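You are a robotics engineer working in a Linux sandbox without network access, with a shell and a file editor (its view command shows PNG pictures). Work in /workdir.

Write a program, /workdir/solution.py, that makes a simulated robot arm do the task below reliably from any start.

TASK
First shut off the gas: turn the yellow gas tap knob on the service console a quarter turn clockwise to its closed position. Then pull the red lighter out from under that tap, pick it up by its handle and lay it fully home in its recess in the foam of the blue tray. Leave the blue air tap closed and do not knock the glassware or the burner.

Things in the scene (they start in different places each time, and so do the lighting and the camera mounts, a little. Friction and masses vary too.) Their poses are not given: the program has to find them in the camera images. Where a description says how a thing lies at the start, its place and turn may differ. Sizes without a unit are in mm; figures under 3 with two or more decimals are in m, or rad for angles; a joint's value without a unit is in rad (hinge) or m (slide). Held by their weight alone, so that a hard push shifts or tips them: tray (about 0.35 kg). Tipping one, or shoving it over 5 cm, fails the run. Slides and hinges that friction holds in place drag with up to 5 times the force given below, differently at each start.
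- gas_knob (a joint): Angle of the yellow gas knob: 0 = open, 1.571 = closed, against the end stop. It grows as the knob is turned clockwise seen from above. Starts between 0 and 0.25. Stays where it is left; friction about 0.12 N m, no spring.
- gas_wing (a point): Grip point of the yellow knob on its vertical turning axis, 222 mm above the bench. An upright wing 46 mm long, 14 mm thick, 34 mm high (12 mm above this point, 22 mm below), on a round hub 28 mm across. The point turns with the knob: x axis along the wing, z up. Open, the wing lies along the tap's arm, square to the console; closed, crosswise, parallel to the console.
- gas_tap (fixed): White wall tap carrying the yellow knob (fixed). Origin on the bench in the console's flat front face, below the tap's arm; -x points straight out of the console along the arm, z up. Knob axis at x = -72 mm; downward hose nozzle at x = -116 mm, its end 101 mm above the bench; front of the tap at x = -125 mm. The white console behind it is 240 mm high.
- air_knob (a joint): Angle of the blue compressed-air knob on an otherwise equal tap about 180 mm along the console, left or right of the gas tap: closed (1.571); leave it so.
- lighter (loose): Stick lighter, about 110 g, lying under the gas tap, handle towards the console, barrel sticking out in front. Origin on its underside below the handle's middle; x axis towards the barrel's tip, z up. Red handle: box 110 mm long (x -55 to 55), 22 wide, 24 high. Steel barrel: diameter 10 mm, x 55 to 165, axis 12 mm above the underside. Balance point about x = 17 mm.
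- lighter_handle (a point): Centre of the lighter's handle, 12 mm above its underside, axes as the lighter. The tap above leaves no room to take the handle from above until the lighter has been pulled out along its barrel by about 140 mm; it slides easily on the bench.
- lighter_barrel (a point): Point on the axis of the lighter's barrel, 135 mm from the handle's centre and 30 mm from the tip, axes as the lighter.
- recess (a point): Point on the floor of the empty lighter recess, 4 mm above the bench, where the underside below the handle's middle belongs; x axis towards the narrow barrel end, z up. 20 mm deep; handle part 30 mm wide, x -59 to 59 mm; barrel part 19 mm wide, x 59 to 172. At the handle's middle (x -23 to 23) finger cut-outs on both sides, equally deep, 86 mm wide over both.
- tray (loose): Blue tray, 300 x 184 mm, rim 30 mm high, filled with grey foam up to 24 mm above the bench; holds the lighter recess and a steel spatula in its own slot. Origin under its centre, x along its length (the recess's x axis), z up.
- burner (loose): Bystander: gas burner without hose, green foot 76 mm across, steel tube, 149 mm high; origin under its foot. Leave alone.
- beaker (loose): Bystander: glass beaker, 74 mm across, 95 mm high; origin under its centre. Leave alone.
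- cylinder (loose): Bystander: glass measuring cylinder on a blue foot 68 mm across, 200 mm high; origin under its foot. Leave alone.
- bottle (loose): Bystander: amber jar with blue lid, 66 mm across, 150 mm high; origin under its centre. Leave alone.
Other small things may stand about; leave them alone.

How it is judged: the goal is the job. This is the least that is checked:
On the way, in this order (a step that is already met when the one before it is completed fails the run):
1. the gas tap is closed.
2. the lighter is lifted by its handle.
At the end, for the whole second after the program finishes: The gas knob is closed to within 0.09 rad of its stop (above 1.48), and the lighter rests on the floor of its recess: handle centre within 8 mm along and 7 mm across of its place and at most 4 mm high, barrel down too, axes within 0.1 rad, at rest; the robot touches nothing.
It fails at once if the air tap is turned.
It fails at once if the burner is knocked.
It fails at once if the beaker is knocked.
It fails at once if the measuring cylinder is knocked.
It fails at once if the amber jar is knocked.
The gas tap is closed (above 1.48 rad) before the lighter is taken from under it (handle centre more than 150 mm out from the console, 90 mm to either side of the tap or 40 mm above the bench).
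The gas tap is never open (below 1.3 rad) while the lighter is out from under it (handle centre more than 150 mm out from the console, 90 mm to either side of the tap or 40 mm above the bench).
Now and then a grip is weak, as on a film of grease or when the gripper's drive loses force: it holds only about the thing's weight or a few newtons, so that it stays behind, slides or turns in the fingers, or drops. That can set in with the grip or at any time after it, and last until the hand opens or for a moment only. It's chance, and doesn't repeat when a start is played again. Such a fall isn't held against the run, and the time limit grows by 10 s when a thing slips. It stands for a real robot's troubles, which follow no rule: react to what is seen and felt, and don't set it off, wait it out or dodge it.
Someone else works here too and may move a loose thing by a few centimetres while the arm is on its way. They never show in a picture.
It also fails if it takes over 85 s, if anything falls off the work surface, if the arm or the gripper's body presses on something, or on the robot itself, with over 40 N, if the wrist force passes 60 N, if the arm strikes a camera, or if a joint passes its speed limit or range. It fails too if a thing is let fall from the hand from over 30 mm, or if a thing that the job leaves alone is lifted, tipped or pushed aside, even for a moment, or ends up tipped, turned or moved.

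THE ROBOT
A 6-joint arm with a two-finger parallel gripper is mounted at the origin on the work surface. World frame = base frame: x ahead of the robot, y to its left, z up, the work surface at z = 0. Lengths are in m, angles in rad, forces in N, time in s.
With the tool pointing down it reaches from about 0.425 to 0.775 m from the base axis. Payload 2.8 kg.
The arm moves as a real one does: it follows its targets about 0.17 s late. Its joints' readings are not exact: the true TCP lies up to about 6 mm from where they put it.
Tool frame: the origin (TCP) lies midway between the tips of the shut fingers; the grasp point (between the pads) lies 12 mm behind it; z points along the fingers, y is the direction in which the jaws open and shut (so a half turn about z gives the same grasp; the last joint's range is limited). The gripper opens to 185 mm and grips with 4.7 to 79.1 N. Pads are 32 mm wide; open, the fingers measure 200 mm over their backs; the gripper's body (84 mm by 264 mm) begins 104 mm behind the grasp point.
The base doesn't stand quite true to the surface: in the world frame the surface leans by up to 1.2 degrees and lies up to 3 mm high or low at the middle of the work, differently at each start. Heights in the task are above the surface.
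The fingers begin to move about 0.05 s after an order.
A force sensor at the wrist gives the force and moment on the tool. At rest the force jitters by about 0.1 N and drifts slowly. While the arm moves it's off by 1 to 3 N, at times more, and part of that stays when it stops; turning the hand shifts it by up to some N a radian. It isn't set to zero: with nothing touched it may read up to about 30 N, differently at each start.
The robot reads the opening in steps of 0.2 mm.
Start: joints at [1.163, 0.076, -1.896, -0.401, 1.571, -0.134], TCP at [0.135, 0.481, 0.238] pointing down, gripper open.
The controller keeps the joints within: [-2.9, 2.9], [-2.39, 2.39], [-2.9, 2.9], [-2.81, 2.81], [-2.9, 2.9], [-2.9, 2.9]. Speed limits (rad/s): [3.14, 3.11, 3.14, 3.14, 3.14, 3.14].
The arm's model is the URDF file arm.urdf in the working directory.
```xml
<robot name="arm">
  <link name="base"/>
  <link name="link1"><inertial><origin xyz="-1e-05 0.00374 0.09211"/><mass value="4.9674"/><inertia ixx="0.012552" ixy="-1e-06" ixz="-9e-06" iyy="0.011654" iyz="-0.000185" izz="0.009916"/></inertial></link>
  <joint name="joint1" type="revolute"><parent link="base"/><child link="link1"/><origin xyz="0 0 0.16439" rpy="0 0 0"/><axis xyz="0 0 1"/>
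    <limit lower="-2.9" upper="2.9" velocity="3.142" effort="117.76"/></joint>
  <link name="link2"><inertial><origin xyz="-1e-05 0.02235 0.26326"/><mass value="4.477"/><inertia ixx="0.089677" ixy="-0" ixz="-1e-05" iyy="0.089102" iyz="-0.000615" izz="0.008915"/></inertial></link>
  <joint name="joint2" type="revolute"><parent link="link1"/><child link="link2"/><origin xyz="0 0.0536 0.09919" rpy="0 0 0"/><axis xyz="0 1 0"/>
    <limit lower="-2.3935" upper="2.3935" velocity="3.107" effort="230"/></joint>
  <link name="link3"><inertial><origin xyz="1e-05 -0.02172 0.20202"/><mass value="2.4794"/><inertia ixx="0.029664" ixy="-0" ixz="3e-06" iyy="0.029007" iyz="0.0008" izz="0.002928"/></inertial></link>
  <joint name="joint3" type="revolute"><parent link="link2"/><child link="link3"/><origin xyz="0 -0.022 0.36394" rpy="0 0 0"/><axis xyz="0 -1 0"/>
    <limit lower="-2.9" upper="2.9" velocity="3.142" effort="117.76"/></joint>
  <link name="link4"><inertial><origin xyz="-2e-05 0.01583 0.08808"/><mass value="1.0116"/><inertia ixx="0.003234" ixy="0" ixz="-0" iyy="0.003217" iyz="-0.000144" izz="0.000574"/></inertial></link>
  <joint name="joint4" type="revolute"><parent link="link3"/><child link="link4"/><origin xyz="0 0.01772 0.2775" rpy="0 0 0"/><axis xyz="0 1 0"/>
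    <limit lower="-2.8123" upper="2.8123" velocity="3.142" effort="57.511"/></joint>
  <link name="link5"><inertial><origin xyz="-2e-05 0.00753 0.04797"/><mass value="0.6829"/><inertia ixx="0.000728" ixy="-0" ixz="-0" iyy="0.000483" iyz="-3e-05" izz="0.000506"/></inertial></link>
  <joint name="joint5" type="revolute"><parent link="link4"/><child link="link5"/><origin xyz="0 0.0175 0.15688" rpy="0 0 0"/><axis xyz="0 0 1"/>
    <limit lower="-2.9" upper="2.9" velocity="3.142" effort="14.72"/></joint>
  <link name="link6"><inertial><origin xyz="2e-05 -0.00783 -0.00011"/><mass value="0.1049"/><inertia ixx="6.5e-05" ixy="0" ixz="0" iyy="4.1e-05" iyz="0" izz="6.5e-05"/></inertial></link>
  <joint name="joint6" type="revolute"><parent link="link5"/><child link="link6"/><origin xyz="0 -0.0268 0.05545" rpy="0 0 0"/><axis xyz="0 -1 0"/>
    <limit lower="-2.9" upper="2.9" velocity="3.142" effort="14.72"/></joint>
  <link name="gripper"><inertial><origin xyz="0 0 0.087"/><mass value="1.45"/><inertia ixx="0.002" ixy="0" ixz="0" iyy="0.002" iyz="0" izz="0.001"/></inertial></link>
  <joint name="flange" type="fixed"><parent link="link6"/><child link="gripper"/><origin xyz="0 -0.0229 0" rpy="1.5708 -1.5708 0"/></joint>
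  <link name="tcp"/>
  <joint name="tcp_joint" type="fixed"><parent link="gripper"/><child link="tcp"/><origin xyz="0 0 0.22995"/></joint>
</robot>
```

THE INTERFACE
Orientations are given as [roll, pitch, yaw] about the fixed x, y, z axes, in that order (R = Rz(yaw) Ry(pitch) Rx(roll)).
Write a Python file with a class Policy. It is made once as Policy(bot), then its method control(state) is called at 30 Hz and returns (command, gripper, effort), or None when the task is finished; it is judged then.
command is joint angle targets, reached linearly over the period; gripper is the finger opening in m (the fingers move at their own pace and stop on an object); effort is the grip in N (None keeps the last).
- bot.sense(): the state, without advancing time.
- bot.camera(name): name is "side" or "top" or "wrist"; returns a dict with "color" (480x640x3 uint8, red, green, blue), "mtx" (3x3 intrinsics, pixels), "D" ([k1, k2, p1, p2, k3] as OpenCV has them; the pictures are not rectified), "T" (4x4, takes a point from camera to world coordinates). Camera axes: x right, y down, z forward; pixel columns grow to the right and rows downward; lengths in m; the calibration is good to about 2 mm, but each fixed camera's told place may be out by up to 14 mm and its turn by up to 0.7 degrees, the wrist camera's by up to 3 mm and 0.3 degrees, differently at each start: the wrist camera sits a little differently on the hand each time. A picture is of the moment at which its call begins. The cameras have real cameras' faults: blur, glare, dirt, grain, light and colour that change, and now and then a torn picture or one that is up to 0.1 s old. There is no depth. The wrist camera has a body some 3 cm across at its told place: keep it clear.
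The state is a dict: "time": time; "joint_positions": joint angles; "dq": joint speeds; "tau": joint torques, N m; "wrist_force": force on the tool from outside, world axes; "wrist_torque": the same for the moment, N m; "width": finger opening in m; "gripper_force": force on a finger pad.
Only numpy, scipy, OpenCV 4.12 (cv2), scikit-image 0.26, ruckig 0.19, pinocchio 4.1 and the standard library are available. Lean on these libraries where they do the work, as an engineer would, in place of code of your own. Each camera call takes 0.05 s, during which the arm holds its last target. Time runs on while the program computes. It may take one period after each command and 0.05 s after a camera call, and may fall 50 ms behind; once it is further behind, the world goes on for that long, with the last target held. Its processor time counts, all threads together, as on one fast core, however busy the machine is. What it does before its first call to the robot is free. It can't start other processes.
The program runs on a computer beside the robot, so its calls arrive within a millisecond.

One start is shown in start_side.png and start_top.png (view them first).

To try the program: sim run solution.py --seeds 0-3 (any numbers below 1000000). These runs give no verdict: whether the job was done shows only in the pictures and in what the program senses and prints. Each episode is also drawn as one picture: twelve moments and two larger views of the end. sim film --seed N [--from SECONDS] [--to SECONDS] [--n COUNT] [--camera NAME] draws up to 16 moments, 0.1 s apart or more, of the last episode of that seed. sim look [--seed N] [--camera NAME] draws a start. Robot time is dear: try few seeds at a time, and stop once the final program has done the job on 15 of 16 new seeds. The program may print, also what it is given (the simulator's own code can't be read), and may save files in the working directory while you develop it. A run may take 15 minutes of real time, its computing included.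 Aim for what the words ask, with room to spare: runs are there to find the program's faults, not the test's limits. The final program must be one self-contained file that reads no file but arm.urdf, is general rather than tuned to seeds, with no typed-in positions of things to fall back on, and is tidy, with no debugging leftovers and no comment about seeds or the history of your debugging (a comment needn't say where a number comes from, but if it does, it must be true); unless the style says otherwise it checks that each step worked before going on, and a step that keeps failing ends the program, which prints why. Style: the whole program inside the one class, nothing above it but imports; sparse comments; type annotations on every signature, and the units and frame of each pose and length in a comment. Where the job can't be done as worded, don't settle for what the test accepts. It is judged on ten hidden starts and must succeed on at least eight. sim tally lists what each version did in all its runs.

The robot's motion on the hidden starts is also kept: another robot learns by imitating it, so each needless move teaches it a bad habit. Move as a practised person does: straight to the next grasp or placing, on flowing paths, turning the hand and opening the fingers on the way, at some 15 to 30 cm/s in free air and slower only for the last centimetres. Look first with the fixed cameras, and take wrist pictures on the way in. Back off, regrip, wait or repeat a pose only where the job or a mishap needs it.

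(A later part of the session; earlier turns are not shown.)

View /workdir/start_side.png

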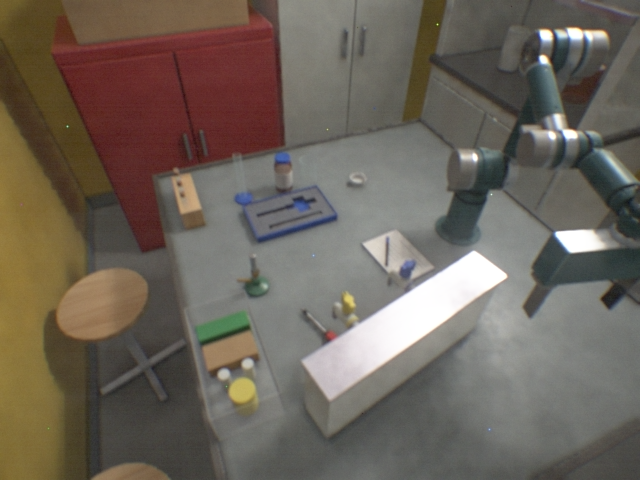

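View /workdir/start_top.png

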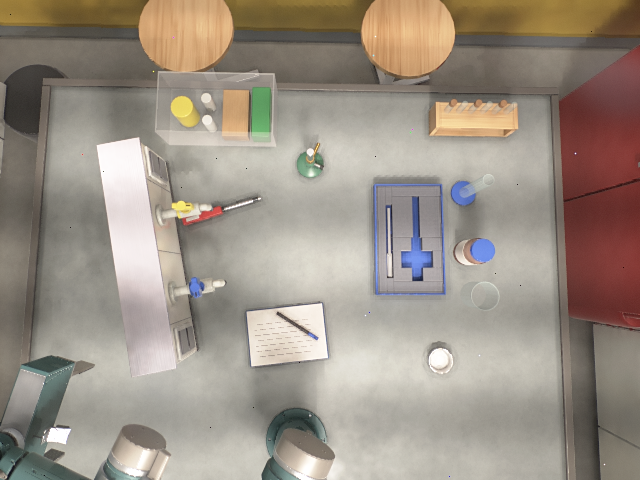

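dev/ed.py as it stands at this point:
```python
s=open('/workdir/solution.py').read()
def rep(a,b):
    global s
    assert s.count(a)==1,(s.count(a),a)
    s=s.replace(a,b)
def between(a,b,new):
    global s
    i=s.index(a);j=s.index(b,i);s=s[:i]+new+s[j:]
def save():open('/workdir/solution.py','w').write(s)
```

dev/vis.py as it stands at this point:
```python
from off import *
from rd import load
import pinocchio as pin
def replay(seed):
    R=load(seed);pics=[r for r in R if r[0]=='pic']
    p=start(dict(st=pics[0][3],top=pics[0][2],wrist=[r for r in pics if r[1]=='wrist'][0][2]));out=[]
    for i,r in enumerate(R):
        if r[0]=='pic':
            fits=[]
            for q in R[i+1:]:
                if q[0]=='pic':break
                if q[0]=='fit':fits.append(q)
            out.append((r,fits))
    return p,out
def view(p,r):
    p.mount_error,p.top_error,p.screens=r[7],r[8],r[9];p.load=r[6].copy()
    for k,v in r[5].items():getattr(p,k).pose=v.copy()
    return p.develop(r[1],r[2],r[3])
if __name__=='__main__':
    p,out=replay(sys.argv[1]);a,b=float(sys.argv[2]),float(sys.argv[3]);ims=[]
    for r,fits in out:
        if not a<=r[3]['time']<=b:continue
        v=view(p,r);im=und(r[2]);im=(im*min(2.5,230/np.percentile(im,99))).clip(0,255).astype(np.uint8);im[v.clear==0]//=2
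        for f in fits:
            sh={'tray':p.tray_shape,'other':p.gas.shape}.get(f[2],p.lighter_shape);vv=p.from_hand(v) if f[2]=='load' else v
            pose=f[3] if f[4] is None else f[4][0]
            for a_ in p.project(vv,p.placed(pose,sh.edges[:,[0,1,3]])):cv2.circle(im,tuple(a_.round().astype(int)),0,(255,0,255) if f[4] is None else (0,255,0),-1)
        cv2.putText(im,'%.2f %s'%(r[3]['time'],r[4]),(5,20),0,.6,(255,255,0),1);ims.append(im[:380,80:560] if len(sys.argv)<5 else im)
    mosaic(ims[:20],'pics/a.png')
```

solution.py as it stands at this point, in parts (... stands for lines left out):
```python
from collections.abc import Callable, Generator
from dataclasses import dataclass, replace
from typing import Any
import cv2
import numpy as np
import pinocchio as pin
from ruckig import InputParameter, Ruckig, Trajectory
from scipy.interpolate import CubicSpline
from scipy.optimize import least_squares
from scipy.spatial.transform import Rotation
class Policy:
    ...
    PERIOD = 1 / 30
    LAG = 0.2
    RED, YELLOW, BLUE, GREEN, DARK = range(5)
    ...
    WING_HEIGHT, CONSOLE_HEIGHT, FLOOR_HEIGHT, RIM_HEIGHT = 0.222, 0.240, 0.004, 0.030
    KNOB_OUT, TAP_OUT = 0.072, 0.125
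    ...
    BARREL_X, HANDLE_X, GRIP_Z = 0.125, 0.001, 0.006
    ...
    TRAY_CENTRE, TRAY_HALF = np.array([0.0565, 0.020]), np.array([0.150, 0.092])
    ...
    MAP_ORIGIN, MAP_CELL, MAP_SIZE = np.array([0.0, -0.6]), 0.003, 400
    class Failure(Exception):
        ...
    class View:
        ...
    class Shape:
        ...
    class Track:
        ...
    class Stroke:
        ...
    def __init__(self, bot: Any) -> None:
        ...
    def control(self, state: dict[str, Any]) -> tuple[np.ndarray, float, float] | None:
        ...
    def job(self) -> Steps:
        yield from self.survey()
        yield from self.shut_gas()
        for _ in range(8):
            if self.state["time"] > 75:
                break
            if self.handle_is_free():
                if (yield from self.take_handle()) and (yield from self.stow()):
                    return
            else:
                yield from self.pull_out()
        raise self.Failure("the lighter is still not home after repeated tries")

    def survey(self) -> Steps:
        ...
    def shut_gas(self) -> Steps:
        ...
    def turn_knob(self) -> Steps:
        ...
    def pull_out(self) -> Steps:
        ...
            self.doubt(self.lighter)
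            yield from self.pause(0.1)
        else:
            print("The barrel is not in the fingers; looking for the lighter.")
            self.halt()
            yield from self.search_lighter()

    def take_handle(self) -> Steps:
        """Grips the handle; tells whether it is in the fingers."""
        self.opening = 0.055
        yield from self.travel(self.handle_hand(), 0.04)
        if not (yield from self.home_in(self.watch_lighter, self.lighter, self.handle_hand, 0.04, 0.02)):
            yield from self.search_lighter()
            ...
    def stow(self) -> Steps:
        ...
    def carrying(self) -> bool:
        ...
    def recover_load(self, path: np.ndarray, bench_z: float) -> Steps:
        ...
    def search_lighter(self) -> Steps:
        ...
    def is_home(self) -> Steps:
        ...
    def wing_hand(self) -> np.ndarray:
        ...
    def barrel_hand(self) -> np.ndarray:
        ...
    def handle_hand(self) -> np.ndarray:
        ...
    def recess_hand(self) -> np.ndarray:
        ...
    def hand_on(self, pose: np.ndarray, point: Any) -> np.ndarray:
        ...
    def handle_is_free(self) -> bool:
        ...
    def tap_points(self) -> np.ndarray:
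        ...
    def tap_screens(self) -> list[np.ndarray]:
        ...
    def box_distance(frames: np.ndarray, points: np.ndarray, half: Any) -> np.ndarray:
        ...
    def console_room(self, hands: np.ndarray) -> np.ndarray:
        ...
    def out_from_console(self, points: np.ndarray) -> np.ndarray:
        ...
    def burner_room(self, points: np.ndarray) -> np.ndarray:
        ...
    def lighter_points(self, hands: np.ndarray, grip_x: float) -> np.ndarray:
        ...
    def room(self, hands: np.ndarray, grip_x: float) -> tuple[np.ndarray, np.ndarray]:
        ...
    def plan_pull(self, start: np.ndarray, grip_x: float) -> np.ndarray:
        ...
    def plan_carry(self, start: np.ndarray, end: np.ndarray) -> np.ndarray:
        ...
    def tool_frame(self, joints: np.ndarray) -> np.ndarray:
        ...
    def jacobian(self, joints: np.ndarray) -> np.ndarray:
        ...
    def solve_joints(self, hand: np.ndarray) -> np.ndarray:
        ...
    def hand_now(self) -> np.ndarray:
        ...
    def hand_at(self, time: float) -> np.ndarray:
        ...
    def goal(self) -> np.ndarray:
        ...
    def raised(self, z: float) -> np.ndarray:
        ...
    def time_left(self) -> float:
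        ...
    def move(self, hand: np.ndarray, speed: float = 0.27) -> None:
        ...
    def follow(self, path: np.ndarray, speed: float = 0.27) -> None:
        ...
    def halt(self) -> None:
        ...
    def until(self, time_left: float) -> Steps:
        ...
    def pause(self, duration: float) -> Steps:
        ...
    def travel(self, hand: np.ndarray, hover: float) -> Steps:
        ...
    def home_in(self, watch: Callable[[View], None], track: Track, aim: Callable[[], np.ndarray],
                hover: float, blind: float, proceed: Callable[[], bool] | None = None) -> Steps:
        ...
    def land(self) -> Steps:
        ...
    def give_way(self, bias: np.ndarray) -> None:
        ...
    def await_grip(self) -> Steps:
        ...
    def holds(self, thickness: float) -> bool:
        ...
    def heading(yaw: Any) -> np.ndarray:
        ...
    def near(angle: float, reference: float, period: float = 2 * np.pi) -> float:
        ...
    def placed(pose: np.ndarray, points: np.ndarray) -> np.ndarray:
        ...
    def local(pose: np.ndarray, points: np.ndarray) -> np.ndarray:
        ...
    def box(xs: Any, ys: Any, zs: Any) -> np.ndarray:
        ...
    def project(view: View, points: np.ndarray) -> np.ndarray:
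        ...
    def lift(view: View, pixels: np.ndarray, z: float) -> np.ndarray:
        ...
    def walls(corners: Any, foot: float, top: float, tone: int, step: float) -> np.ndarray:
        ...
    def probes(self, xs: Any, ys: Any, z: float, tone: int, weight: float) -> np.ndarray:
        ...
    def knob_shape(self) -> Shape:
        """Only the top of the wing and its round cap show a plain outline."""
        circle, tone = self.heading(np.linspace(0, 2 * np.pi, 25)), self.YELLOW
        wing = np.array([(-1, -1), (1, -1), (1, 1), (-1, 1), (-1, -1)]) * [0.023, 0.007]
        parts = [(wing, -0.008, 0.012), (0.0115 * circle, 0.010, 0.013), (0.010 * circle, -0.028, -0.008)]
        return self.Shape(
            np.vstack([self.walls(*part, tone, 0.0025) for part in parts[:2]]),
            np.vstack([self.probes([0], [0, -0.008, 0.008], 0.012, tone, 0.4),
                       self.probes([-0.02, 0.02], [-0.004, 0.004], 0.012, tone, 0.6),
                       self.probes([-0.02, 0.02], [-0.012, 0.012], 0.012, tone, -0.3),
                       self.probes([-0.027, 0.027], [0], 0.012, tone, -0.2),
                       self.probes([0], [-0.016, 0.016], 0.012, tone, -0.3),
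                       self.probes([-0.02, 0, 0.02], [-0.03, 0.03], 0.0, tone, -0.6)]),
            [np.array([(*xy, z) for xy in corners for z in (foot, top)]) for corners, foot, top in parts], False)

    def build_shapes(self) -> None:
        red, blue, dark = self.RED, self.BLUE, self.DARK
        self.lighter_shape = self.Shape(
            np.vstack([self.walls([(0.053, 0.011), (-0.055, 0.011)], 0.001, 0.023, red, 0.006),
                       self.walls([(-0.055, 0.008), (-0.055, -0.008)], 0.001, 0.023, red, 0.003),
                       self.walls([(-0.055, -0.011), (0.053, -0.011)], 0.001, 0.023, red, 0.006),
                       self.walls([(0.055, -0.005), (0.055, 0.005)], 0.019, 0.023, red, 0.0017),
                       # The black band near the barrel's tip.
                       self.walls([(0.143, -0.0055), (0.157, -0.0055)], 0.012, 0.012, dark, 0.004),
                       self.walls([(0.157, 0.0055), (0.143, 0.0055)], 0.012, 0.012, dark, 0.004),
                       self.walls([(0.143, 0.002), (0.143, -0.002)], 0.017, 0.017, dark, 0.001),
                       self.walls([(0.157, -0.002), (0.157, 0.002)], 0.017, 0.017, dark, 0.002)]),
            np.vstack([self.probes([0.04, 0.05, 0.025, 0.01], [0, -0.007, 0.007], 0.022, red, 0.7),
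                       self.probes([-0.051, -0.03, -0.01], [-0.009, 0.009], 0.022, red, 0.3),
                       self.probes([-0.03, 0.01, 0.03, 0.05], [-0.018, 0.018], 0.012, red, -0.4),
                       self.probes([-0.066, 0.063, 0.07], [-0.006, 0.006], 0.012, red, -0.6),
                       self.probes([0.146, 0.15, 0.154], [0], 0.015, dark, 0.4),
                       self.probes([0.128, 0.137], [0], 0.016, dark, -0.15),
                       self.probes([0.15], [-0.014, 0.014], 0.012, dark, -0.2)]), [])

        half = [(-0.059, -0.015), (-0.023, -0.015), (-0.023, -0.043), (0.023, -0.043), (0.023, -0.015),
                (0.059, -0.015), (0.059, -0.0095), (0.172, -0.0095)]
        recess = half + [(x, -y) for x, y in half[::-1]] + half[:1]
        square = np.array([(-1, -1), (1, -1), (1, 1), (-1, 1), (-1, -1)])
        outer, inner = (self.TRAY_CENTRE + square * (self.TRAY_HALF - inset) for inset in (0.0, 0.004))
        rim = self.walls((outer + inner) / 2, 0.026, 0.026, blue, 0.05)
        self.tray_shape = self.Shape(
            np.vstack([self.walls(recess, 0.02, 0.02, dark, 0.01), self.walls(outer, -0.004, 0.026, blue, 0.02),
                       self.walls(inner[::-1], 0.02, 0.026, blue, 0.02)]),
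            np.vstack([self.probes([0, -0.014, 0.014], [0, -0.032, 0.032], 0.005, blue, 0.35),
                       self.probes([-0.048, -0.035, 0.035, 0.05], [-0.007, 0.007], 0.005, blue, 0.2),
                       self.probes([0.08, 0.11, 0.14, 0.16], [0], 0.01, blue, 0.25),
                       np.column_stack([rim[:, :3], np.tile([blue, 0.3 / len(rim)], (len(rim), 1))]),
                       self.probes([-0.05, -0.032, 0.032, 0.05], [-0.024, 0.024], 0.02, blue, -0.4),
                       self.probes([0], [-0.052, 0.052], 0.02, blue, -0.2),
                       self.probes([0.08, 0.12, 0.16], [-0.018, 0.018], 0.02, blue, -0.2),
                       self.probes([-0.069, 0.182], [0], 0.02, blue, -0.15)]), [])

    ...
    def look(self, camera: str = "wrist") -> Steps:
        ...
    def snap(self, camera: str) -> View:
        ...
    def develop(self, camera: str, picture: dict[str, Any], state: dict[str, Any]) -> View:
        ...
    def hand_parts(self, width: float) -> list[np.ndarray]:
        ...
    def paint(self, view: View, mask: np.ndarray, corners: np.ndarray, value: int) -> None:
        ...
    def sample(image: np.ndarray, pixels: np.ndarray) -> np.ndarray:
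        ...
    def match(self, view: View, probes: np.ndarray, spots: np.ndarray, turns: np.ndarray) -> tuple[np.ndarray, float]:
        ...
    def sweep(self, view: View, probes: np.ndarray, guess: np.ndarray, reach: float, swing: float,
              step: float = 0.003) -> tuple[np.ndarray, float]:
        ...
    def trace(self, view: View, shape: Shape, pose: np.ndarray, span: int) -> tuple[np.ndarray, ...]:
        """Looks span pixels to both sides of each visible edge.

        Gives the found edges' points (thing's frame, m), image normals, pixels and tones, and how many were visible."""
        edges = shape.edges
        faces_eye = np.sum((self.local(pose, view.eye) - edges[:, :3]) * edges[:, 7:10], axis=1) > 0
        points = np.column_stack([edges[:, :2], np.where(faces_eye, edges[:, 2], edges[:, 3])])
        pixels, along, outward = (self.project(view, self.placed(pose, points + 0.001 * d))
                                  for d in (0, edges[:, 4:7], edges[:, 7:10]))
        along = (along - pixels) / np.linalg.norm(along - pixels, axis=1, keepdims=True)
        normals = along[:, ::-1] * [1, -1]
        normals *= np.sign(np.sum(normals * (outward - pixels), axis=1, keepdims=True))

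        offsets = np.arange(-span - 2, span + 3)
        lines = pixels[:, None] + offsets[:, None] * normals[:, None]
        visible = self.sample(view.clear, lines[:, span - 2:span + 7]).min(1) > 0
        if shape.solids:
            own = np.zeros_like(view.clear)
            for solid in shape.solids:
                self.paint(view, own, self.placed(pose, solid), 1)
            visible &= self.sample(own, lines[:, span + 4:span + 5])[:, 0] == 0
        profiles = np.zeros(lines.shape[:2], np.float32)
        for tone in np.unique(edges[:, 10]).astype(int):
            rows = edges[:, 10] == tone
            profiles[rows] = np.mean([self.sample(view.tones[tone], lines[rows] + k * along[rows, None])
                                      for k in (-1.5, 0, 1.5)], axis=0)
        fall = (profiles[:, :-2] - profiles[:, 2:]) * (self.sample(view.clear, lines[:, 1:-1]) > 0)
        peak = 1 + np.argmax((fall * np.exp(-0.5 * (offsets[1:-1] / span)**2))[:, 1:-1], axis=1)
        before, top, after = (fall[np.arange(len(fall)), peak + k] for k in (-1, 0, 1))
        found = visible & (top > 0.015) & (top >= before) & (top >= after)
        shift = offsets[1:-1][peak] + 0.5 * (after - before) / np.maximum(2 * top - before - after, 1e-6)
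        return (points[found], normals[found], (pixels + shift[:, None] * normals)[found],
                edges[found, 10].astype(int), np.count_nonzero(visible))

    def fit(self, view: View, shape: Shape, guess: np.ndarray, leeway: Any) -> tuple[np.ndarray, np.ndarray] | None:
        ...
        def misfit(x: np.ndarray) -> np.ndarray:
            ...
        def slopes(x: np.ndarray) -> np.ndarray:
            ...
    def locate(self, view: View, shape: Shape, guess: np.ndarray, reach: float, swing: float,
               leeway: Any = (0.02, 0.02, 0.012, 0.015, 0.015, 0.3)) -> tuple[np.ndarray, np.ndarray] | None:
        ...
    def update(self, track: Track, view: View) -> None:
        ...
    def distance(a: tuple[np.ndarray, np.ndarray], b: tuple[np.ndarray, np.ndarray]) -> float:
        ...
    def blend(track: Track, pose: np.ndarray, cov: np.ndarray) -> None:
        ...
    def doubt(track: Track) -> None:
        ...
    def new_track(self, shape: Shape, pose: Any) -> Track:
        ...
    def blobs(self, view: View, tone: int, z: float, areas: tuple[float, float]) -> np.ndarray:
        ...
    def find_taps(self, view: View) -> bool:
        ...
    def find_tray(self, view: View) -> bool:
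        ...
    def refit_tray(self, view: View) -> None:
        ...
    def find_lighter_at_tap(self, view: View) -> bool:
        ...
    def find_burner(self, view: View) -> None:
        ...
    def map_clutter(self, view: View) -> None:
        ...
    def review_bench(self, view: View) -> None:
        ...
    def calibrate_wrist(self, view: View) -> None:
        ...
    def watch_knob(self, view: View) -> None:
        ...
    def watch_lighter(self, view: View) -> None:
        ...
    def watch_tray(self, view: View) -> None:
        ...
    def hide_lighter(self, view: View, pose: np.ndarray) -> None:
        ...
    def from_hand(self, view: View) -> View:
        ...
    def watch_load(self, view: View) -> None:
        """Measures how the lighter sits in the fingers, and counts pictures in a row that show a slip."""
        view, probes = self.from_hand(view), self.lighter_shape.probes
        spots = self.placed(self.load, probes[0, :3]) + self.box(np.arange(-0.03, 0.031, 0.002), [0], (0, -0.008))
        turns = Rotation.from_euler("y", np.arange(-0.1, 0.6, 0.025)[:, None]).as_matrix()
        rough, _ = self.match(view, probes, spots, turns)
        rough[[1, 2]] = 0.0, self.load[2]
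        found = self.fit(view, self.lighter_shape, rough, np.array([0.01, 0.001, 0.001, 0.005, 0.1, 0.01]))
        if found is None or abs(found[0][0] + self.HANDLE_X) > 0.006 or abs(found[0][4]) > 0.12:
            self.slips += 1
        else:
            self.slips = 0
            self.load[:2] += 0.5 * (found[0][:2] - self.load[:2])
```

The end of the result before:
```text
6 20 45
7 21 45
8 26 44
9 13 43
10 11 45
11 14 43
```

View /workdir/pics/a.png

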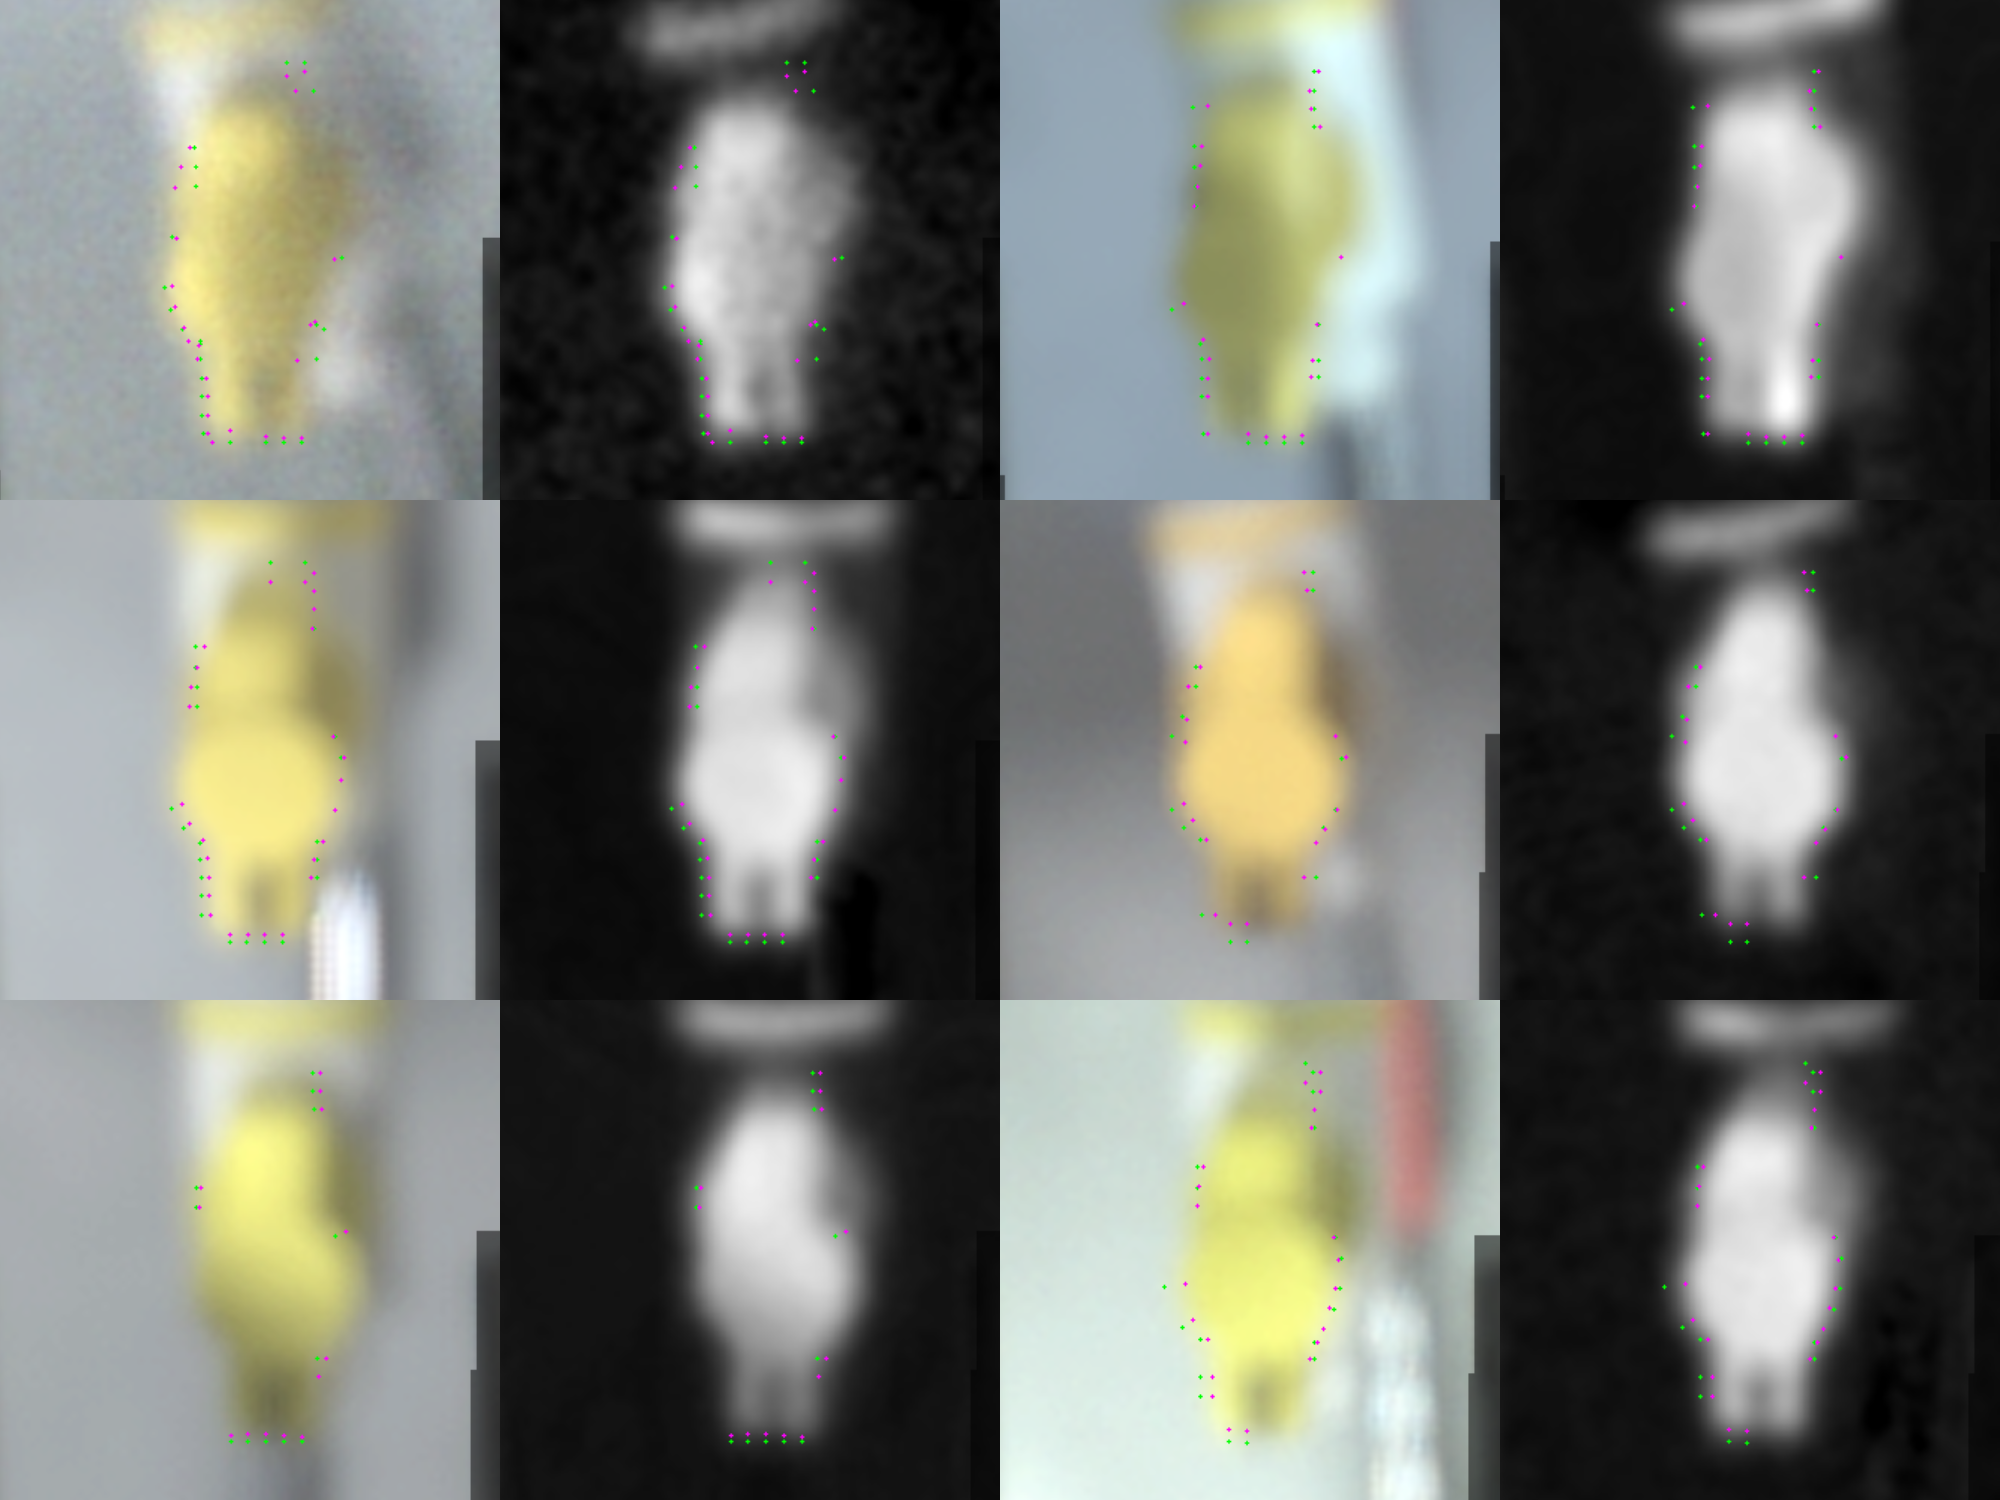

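```bash
cd /workdir; cat > /tmp/p.py <<'E'
import sys;sys.path.insert(0,'dev')
from ed import *
rep('''        peak = 1 + np.argmax((fall * np.exp(-0.5 * (offsets[1:-1] / span)**2))[:, 1:-1], axis=1)
''','''        crests = fall[:, 1:-1] * (fall[:, 1:-1] >= np.maximum(fall[:, :-2], fall[:, 2:]))
        peak = 1 + np.argmax(crests * np.exp(-0.5 * (offsets[2:-2] / span)**2), axis=1)
''')
between("        circle, tone = self.heading","            np.vstack([self.probes([0], [0, -0.008",'''        circle, tone = self.heading(np.linspace(0, 2 * np.pi, 25)), self.YELLOW
        wing = np.array([(1, 1), (-1, 1), (-1, -1), (1, -1)]) * [0.0225, 0.0062]
        parts = [(wing, 0.0, 0.012), (0.011 * circle, 0.010, 0.013), (0.012 * circle, -0.028, -0.008)]
        edges = np.vstack([self.walls(*part, tone, 0.002) for part in parts[:2]])
        return self.Shape(
            edges[edges[:, 0] < 0.017],
''')
between("        spots = self.placed(self.load, probes","        if found is None or abs(found[0][0]",'''        pivot = np.array([[0.0, 0.0, 0.016, self.RED, 0.0]])
        spots = pivot[:, :3] + self.box(np.arange(-0.03, 0.031, 0.001), [0], [self.load[2]])
        turns = Rotation.from_euler("y", np.arange(-0.2, 0.6, 0.02)[:, None]).as_matrix()
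        rough, _ = self.match(view, np.vstack([pivot, probes]), spots, turns)
        found = self.fit(view, self.lighter_shape, rough, np.array([0.01, 0.001, 0.001, 0.005, 0.1, 0.01]))
''')
rep('''self.probes([0.04, 0.05, 0.025, 0.01], [0, -0.007, 0.007], 0.022, red, 0.7),''','''self.probes([0.04, 0.047, 0.052, 0.025, 0.01], [0, -0.006, 0.006], 0.022, red, 0.7),''')
rep('''self.probes([-0.066, 0.063, 0.07], [-0.006, 0.006], 0.012, red, -0.6),''','''self.probes([-0.063, 0.059, 0.063, 0.07], [-0.004, 0.004], 0.018, red, -0.6),''')
rep('''self.probes([0.146, 0.15, 0.154], [0], 0.015, dark, 0.4),
                       self.probes([0.128, 0.137], [0], 0.016, dark, -0.15),
                       self.probes([0.15], [-0.014, 0.014], 0.012, dark, -0.2)''','''self.probes([0.145, 0.148, 0.152], [0], 0.016, dark, 0.45),
                       self.probes([0.13, 0.136, 0.14], [0], 0.016, dark, -0.25),
                       self.probes([0.148], [-0.014, 0.014], 0.012, dark, -0.15)''')
save()
E
python /tmp/p.py; cat > dev/re.py <<'E'
E
rm dev/re.py; cat > dev/rf.py <<'E'
from vis import *
np.set_printoptions(precision=1)
what=sys.argv[1]
for s in sys.argv[2:]:
    p,out=replay(s);print('==',s,p.mount_error*1e3)
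    last=p.fit;res=[]
    def spy(*a):
        r=last(*a);res.append(r);return r
    p.fit=spy
    for r,f in out:
        if r[1]!='wrist' or not r[4].startswith({'knob':'shut_gas','bar':'pull_out','handle':'take_handle'}.get(what,'stow')) or r[3]['time']>19:continue
        v=view(p,r);res.clear()
        if what=='load':
            if 'is_home' in r[4] or 'search' in r[4]:continue
            p.watch_load(v)
        elif what=='tray':
            if 'home_in' not in r[4]:continue
            p.hide_lighter(p.from_hand(v),p.load);p.update(p.tray,v)
        else:p.update(p.gas if what=='knob' else p.lighter,v)
        x=res[-1] if res else None
        print('  %.2f v%.2f z%.3f'%(r[3]['time'],np.linalg.norm(v.twist[:3]),v.tool[2,3]),None if x is None else (x[0]*1e3),'' if x is None else np.sqrt(np.diag(x[1]))*1e3)
E
python dev/rf.py knob 5 6 7 8 9 10 11; python dev/rf.py load 5 6 7 8 9 10 11
```

```text
== 5 [-2.7 -0.8 -1.6]
  1.86 v0.27 z0.285 [ 556.6  275.5  222.1    8.3   17.7 2236.2] [ 0.5  0.5  0.5 14.8 14.4 20.7]
  2.04 v0.26 z0.285 [ 560.1  281.8  222.     4.2    0.3 1849.4] [ 0.4  0.6  0.5 14.7 15.  19.2]
  2.23 v0.27 z0.285 [ 564.5  266.1  222.    10.6    1.6 1738.6] [ 0.3  0.8  0.5 14.6 15.  10.9]
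  2.41 v0.26 z0.285 [ 566.7  265.9  221.9   -3.    -7.8 1771.8] [ 0.6  0.5  0.5 14.9 14.7 17.2]
  2.59 v0.18 z0.285 [ 565.4  266.2  222.    -2.4   -6.2 1707.5] [ 0.4  0.6  0.5 14.9 14.8 17.4]
  2.77 v0.06 z0.281 [ 566.   267.3  221.9   -4.9  -10.7 1726.7] [ 0.2  0.3  0.5 14.  14.6 11.9]
  2.96 v0.09 z0.273 [ 566.6  268.7  222.2   -0.9  -12.6 1729.6] [ 0.2  0.3  0.5 14.1 14.6 14.2]
  3.14 v0.09 z0.254 [ 566.3  267.8  222.2   -6.1  -12.2 1721.5] [ 0.2  0.3  0.5 14.  14.5 12.7]
== 6 [-0.3 -1.   1.8]
  1.57 v0.27 z0.288 None 
  1.76 v0.26 z0.287 [ 444.4  273.9  222.    -3.2   -9.2 2561.4] [ 0.3  0.4  0.5 14.4 14.5 21.1]
  1.94 v0.27 z0.286 [ 454.6  260.   222.1    1.4   12.6 2223.7] [ 0.3  0.5  0.5 14.8 14.4 22.4]
  2.12 v0.26 z0.286 None 
  2.31 v0.18 z0.286 [ 461.5  248.7  222.     1.8    0.8 1603.7] [ 0.5  0.6  0.5 14.5 14.8 22.4]
  2.49 v0.04 z0.285 [ 463.4  248.1  221.9   -0.3   -1.2 1655.1] [ 0.3  0.3  0.5 14.9 14.5 14.4]
  2.67 v0.02 z0.284 [ 461.9  249.   221.9   -5.7   -1.2 1617.6] [ 0.2  0.3  0.5 14.2 14.6 15.1]
  2.86 v0.00 z0.283 [ 462.   249.3  222.8   -6.8   -1.9 1624.7] [ 0.2  0.3  0.5 14.  14.5 13.5]
  3.04 v0.01 z0.283 [ 461.8  249.1  222.8   -3.6    0.6 1615. ] [ 0.2  0.3  0.5 14.2 14.6 14.3]
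  3.23 v0.03 z0.282 [ 461.5  249.6  223.7    2.    -1.6 1632.3] [ 0.2  0.3  0.5 14.  14.5 11.5]
  3.41 v0.09 z0.272 [ 461.1  248.8  223.7   -0.4    0.  1654.4] [ 0.2  0.3  0.5 14.3 14.5 13.5]
  3.59 v0.09 z0.255 [ 461.9  249.2  223.7   -0.4    5.6 1627.1] [ 0.2  0.3  0.5 14.2 14.4 13.5]
== 7 [-0.4  0.4  0.7]
  1.24 v0.27 z0.289 None 
  1.43 v0.27 z0.288 None 
  1.61 v0.26 z0.288 None 
  1.79 v0.26 z0.286 [ 391.4  324.7  222.     0.2    1.4 2147.7] [ 0.7  0.5  0.5 14.8 14.8 20.8]
  1.98 v0.18 z0.286 [ 396.2  312.4  221.9   -2.    -5.2 1703.4] [ 0.4  0.5  0.5 14.9 14.7 15.8]
  2.16 v0.05 z0.285 [ 396.4  313.2  221.9  -11.3   -3.2 1756.7] [ 0.2  0.3  0.5 14.1 14.5 12.4]
  2.34 v0.02 z0.284 [ 396.5  313.4  221.9  -14.9   -4.3 1742.3] [ 0.2  0.3  0.5 14.1 14.6 12.6]
  2.52 v0.04 z0.282 [ 396.6  313.8  222.1  -13.3   -2.1 1742.7] [ 0.2  0.3  0.5 14.4 14.6 11.4]
  2.71 v0.10 z0.271 [ 396.7  314.1  222.1  -13.7   -1.1 1736.2] [ 0.2  0.3  0.5 14.4 14.6 11.6]
  2.89 v0.09 z0.254 [ 397.1  315.5  222.1  -12.6    0.  1699.7] [ 0.2  0.3  0.5 14.1 14.5 14.1]
== 8 [ 0.3  0.9 -0.2]
  1.90 v0.27 z0.285 None 
  2.08 v0.26 z0.285 None 
  2.27 v0.27 z0.285 [ 569.4  273.3  222.     0.9   -5.6 1679.9] [ 0.3  0.4  0.5 14.4 14.5 13.2]
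  2.45 v0.26 z0.285 [ 571.2  272.8  221.9    8.5   -3.5 1644.8] [ 0.3  0.3  0.5 14.2 14.5 14.7]
  2.63 v0.18 z0.285 [ 572.1  273.1  221.9    1.4   -3.  1606.8] [ 0.2  0.3  0.5 14.9 14.6 16. ]
  2.82 v0.04 z0.284 [ 572.5  273.3  221.9    0.8   -4.5 1622.5] [ 0.2  0.3  0.5 14.2 14.6 12.4]
  3.00 v0.03 z0.284 [ 572.6  273.7  221.9   -0.9   -4.5 1621.1] [ 0.2  0.3  0.5 14.2 14.6 13. ]
  3.18 v0.01 z0.283 [ 572.3  273.5  221.5    2.2   -4.  1642.6] [ 0.2  0.3  0.5 14.  14.6 12.4]
  3.37 v0.03 z0.282 [ 572.5  273.6  221.5   -0.5   -5.3 1621.7] [ 0.2  0.3  0.5 14.1 14.6 13. ]
  3.55 v0.09 z0.270 [ 572.5  273.6  221.     0.7   -5.6 1631.9] [ 0.2  0.3  0.5 14.1 14.5 12.7]
  3.73 v0.09 z0.252 [ 572.6  273.2  220.6   -2.9   -7.5 1621.7] [ 0.2  0.3  0.5 14.  14.4 12.4]
== 9 [-0.4 -1.4  0.1]
  1.83 v0.27 z0.286 None 
  2.02 v0.26 z0.286 [ 565.5  267.6  222.    -1.6   -0.7 1422.7] [ 0.3  0.5  0.5 14.7 14.9 13.2]
  2.20 v0.26 z0.286 [ 566.5  270.1  221.8   -6.5  -11.  1428.7] [ 0.2  0.4  0.5 14.4 14.7 13.3]
  2.38 v0.22 z0.286 [ 563.7  282.4  221.9   -0.7    1.1 1940.2] [ 0.4  0.4  0.5 14.5 14.6 18.6]
  2.57 v0.16 z0.285 [ 567.2  278.5  221.9   -2.6   -2.5 1456.6] [ 0.3  0.4  0.5 14.9 14.8 19.4]
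  2.75 v0.05 z0.284 [ 569.4  269.8  221.8   -1.1   -7.8 1360. ] [ 0.3  0.3  0.5 14.9 14.6 14.8]
  2.93 v0.01 z0.283 [ 569.4  269.9  221.4   -0.5   -7.6 1374. ] [ 0.3  0.3  0.5 14.2 14.6 14.9]
  3.12 v0.04 z0.280 [ 569.6  270.1  221.4    0.8   -8.  1357.6] [ 0.3  0.3  0.5 14.1 14.6 14.6]
  3.30 v0.09 z0.271 [ 569.8  270.2  221.4    5.    -9.2 1363.5] [ 0.2  0.3  0.5 14.1 14.6 14.6]
  3.48 v0.09 z0.253 [ 569.9  270.3  221.4    2.6  -11.6 1361.1] [ 0.2  0.3  0.5 14.  14.5 13.3]
== 10 [ 0.6  1.8 -0.7]
  1.20 v0.27 z0.288 [ 393.6  347.2  222.    -4.9   -0.7 1591.1] [ 0.3  0.5  0.5 14.6 14.4 14.3]
  1.38 v0.26 z0.287 [ 412.3  312.7  222.    -2.7   -2.5 1524.1] [ 0.3  0.5  0.5 14.6 14.9 13.8]
  1.57 v0.27 z0.286 None 
  1.75 v0.27 z0.285 [ 414.8  315.6  222.     2.5   -7.6 1508.8] [ 0.2  0.4  0.5 14.2 14.5 13.2]
  1.93 v0.19 z0.285 [ 414.8  327.1  222.3   -0.3   -3.2 1312.8] [ 0.2  0.4  0.5 14.6 14.8 23.3]
  2.12 v0.07 z0.282 [ 416.4  315.8  222.3   -4.4   -5.1 1493.1] [ 0.2  0.3  0.5 14.2 14.5 14.4]
  2.30 v0.10 z0.273 [ 416.6  315.2  222.3    1.6   -4.2 1469.9] [ 0.2  0.3  0.5 14.1 14.4 13.2]
  2.48 v0.09 z0.255 [ 416.7  315.4  222.3    1.6   -8.5 1467.2] [ 0.2  0.3  0.5 14.  14.3 13. ]
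== 11 [ 1.5 -1.3 -1.2]
  1.60 v0.27 z0.286 [ 516.2  270.8  221.9   -2.7   -5.7 1127.8] [ 0.4  0.5  0.5 14.8 14.7 15.8]
  1.78 v0.27 z0.285 None 
  1.97 v0.27 z0.286 [ 517.6  274.3  221.9    4.8   -4.4 1141.9] [ 0.2  0.4  0.5 14.9 14.8 13.1]
  2.15 v0.27 z0.286 [ 519.7  271.2  221.9    1.9  -13.5 1125.5] [ 0.2  0.4  0.5 14.6 14.7 11.7]
  2.33 v0.20 z0.285 [ 524.   282.3  221.9   -1.2   -7.2 1624.2] [ 0.3  0.5  0.5 14.8 14.8 24.8]
  2.52 v0.05 z0.284 [ 523.   271.8  221.9    2.2   -3.7 1082. ] [ 0.3  0.3  0.5 14.9 14.6 15.6]
  2.70 v0.01 z0.284 [ 522.3  270.1  217.     2.    -1.4 1066.2] [ 0.3  0.3  0.5 14.9 14.6 15.1]
  2.88 v0.05 z0.281 [ 524.2  270.   217.    -7.4   -2.5 1061.9] [ 0.3  0.3  0.5 14.2 14.6 14.8]
  3.07 v0.10 z0.265 [ 522.5  269.9  217.1   -8.    -1.6 1057.4] [ 0.3  0.3  0.5 14.2 14.5 14.6]
  3.25 v0.08 z0.248 [ 522.3  270.3  217.1   -7.2    0.3 1077.9] [ 0.3  0.3  0.5 14.  14.4 12.6]
== 5 [-2.7 -0.8 -1.6]
  14.03 v0.12 z0.047 [-0.6  0.4 -6.3  0.9 64.8 -1.4] [0.1 0.2 1.  5.  8.8 1.6]
  14.31 v0.24 z0.060 [-0.6  0.2 -6.2  0.9 62.6 -0.6] [0.1 0.2 1.  5.  8.8 1.6]
  14.59 v0.27 z0.060 [-0.6  0.1 -6.1  1.  58.9 -0.8] [0.1 0.2 1.  5.  8.9 1.6]
  14.88 v0.27 z0.060 [-0.7  0.2 -6.1  1.  57.7 -1.2] [0.1 0.2 1.  5.  8.9 1.6]
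  15.16 v0.27 z0.060 [-0.8  0.3 -6.3  1.  48.6 -0.7] [0.1 0.2 1.  5.  9.1 1.7]
  15.24 v0.27 z0.060 [-0.8  0.3 -6.3  1.1 54.4 -2. ] [0.1 0.2 1.  5.  9.  1.6]
  15.43 v0.27 z0.060 [-0.8  0.3 -6.2  1.  54.8 -1.3] [0.1 0.2 1.  5.  8.9 1.6]
  15.61 v0.27 z0.062 [-0.7  0.4 -6.2  0.9 57.  -1.7] [0.1 0.2 1.  5.  8.9 1.6]
  15.79 v0.18 z0.062 [-1.   0.1 -6.2  1.  51.  -0.2] [0.1 0.2 1.  5.  9.  1.6]
  15.97 v0.06 z0.060 [-1.1 -0.  -6.2  0.7 43.4 -0.4] [0.1 0.2 1.  5.  9.2 1.8]
  16.16 v0.05 z0.054 [-1.2  0.1 -6.2  0.8 44.9 -0.8] [0.1 0.2 1.  5.  9.2 1.8]
  16.34 v0.07 z0.044 [-1.   0.2 -6.2  0.9 40.8  0.4] [0.2 0.2 1.  5.  9.3 1.9]
== 6 [-0.3 -1.   1.8]
  14.76 v0.12 z0.048 [ -2.    0.1  -6.7   1.4 111.2   8.6] [0.2 0.2 1.  5.  8.8 2. ]
  15.04 v0.24 z0.060 [ -1.8   0.1  -6.8   1.6 108.    5.9] [0.2 0.2 1.  5.  8.2 1.8]
== 7 [-0.4  0.4  0.7]
  14.14 v0.12 z0.047 [-1.3  0.9 -6.6  1.2 42.   2.9] [0.1 0.2 1.  5.  9.2 1.7]
  14.43 v0.24 z0.059 [-1.3  0.8 -6.5  1.2 46.3  4.5] [0.1 0.2 1.  5.  9.2 1.7]
  14.71 v0.27 z0.059 [-1.1  0.9 -6.6  1.3 49.7  4.2] [0.1 0.2 1.  5.  9.1 1.7]
  14.99 v0.27 z0.059 [-0.7  0.8 -6.4  1.2 40.9  4.9] [0.1 0.2 1.  5.  8.5 1.9]
  15.28 v0.27 z0.060 [-0.9  0.7 -6.5  1.  46.4  4.2] [0.1 0.2 1.  5.  8.9 1.7]
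  15.36 v0.27 z0.061 [-0.9  0.7 -6.5  1.  47.6  4.2] [0.1 0.2 1.  5.  8.9 1.7]
  15.54 v0.27 z0.060 [-1.1  0.4 -6.5  0.7 44.6  6.2] [0.1 0.2 1.  5.  9.  1.7]
  15.72 v0.26 z0.061 [-1.1  0.2 -6.5  0.7 46.8  7. ] [0.1 0.2 1.  5.  9.1 1.7]
  15.91 v0.14 z0.061 [-1.3 -0.1 -6.6  0.6 45.5  7.9] [0.1 0.2 1.  5.  9.1 1.8]
  16.09 v0.03 z0.061 [-1.1  0.1 -6.6  0.7 42.1  5.1] [0.1 0.2 1.  5.  9.  1.8]
  16.27 v0.01 z0.059 [-1.1  0.1 -6.6  0.7 40.7  4.7] [0.1 0.2 1.  5.  8.9 2. ]
  16.46 v0.03 z0.058 [-1.2  0.1 -6.5  0.6 45.2  6.2] [0.1 0.2 1.  5.  9.1 1.9]
  16.64 v0.09 z0.046 [-0.9  0.  -6.6  0.6 35.7  3.5] [0.1 0.2 1.  5.  8.6 2. ]
== 8 [ 0.3  0.9 -0.2]
  14.97 v0.14 z0.044 [-1.1 -0.5 -6.4  0.7 13.5 -2.9] [0.1 0.2 1.  5.  9.7 1.7]
  15.25 v0.24 z0.060 [-1.1 -0.3 -6.6  0.8  9.3 -1.1] [0.1 0.2 1.  5.  9.3 1.7]
  15.33 v0.26 z0.059 [-1.4 -0.4 -6.5  0.7 12.8  0.6] [0.2 0.2 1.  5.  9.6 1.7]
  15.52 v0.27 z0.060 [-1.7 -0.9 -6.4  0.3  7.6  3.2] [0.2 0.2 1.  5.  9.7 1.8]
  15.70 v0.27 z0.060 [-1.3 -0.4 -6.5  0.5 18.4  1.7] [0.1 0.2 1.  5.  9.6 1.7]
  15.88 v0.22 z0.060 [-1.2 -0.4 -6.5  0.5 21.6  2.1] [0.2 0.2 1.  5.  9.6 1.7]
  16.07 v0.09 z0.060 [-1.4 -0.6 -6.5  0.4 17.3  2.7] [0.1 0.2 1.  5.  9.6 1.7]
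  16.25 v0.09 z0.050 [-1.1 -0.6 -6.7  0.4  6.8 -0.9] [0.1 0.2 1.  5.  9.3 2.1]
== 9 [-0.4 -1.4  0.1]
  14.30 v0.13 z0.045 [-1.5  0.2 -6.5  1.  24.2  1.2] [0.1 0.2 1.  5.  9.5 1.6]
  14.58 v0.24 z0.060 [-1.3  0.1 -6.5  1.  25.6  1.8] [0.1 0.2 1.  5.  9.5 1.6]
  14.87 v0.27 z0.059 [-1.3  0.1 -6.4  1.1 24.8  1.2] [0.1 0.2 1.  5.  9.5 1.6]
  15.15 v0.27 z0.059 [-1.5  0.2 -6.2  1.  18.9 -0.2] [0.1 0.2 1.  5.  9.6 1.6]
  15.23 v0.27 z0.059 [-1.5  0.2 -6.3  1.  22.   0. ] [0.1 0.2 1.  5.  9.5 1.6]
  15.42 v0.27 z0.061 [-1.6  0.2 -6.2  0.7 19.9  0.2] [0.1 0.2 1.  5.  9.5 1.6]
  15.60 v0.28 z0.061 [-1.9 -0.1 -6.1  0.5  9.9  0.4] [0.1 0.2 1.  5.  9.7 1.6]
  15.78 v0.28 z0.061 [-1.8  0.4 -6.2  0.6 11.4 -1.8] [0.1 0.2 1.  5.  9.7 1.6]
  15.97 v0.16 z0.062 [-1.4  0.  -6.3  0.6 17.2  1.8] [0.1 0.2 1.  5.  9.6 1.6]
  16.15 v0.06 z0.060 [-1.1  0.2 -6.3  0.8 19.9 -0.2] [0.1 0.2 1.  5.  9.6 1.9]
  16.33 v0.07 z0.049 [-1.4  0.2 -6.3  0.8 13.9 -1.9] [0.2 0.2 1.  5.  9.8 1.9]
== 10 [ 0.6  1.8 -0.7]
  13.95 v0.12 z0.048 [-1.2  0.2 -6.7  1.2 33.7  6.1] [0.2 0.2 1.  5.  9.4 2. ]
  14.23 v0.24 z0.060 [-1.5  0.2 -6.6  1.1 41.2  3.6] [0.1 0.2 1.  5.  9.4 1.8]
== 11 [ 1.5 -1.3 -1.2]
  14.32 v0.13 z0.046 [-0.8  0.6 -6.5  1.  10.6 -1.8] [0.1 0.2 1.  5.  9.8 1.7]
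  14.60 v0.24 z0.059 [-0.9  0.4 -6.5  1.  10.2 -1.2] [0.1 0.2 1.  5.  9.8 1.7]
  14.88 v0.28 z0.059 [-1.2  0.2 -6.4  0.8  2.4 -0.9] [0.1 0.2 1.  5.  9.9 1.6]
  15.17 v0.28 z0.059 [-1.4  0.3 -6.5  0.8 -6.  -1.6] [ 0.2  0.2  1.   5.  10.2  1.7]
  15.45 v0.28 z0.060 [-0.9  0.4 -6.5  1.   8.4  0.1] [0.2 0.2 1.  5.  9.9 1.7]
  15.53 v0.26 z0.061 [-0.9  0.2 -6.5  0.9  9.3  1.9] [0.2 0.2 1.  5.  9.8 1.7]
  15.72 v0.25 z0.060 [-1.2  0.2 -6.4  0.6 -3.7  2.8] [ 0.2  0.2  1.   5.  10.2  1.8]
  15.90 v0.29 z0.060 [-1.2  0.3 -6.4  0.7  0.8  0.9] [ 0.2  0.2  1.   5.  10.   1.7]
  16.08 v0.22 z0.060 [-1.2  0.5 -6.2  0.4  0.4 -0.9] [ 0.2  0.2  1.   5.  10.   1.7]
  16.27 v0.07 z0.056 [-1.3  0.5 -6.2  0.2 -3.1 -1.4] [ 0.2  0.2  1.   5.  10.   1.8]
  16.45 v0.08 z0.044 [ -0.9   0.4  -6.2   0.4 -14.7  -8.7] [0.1 0.2 1.  5.  9.4 1.9]
```

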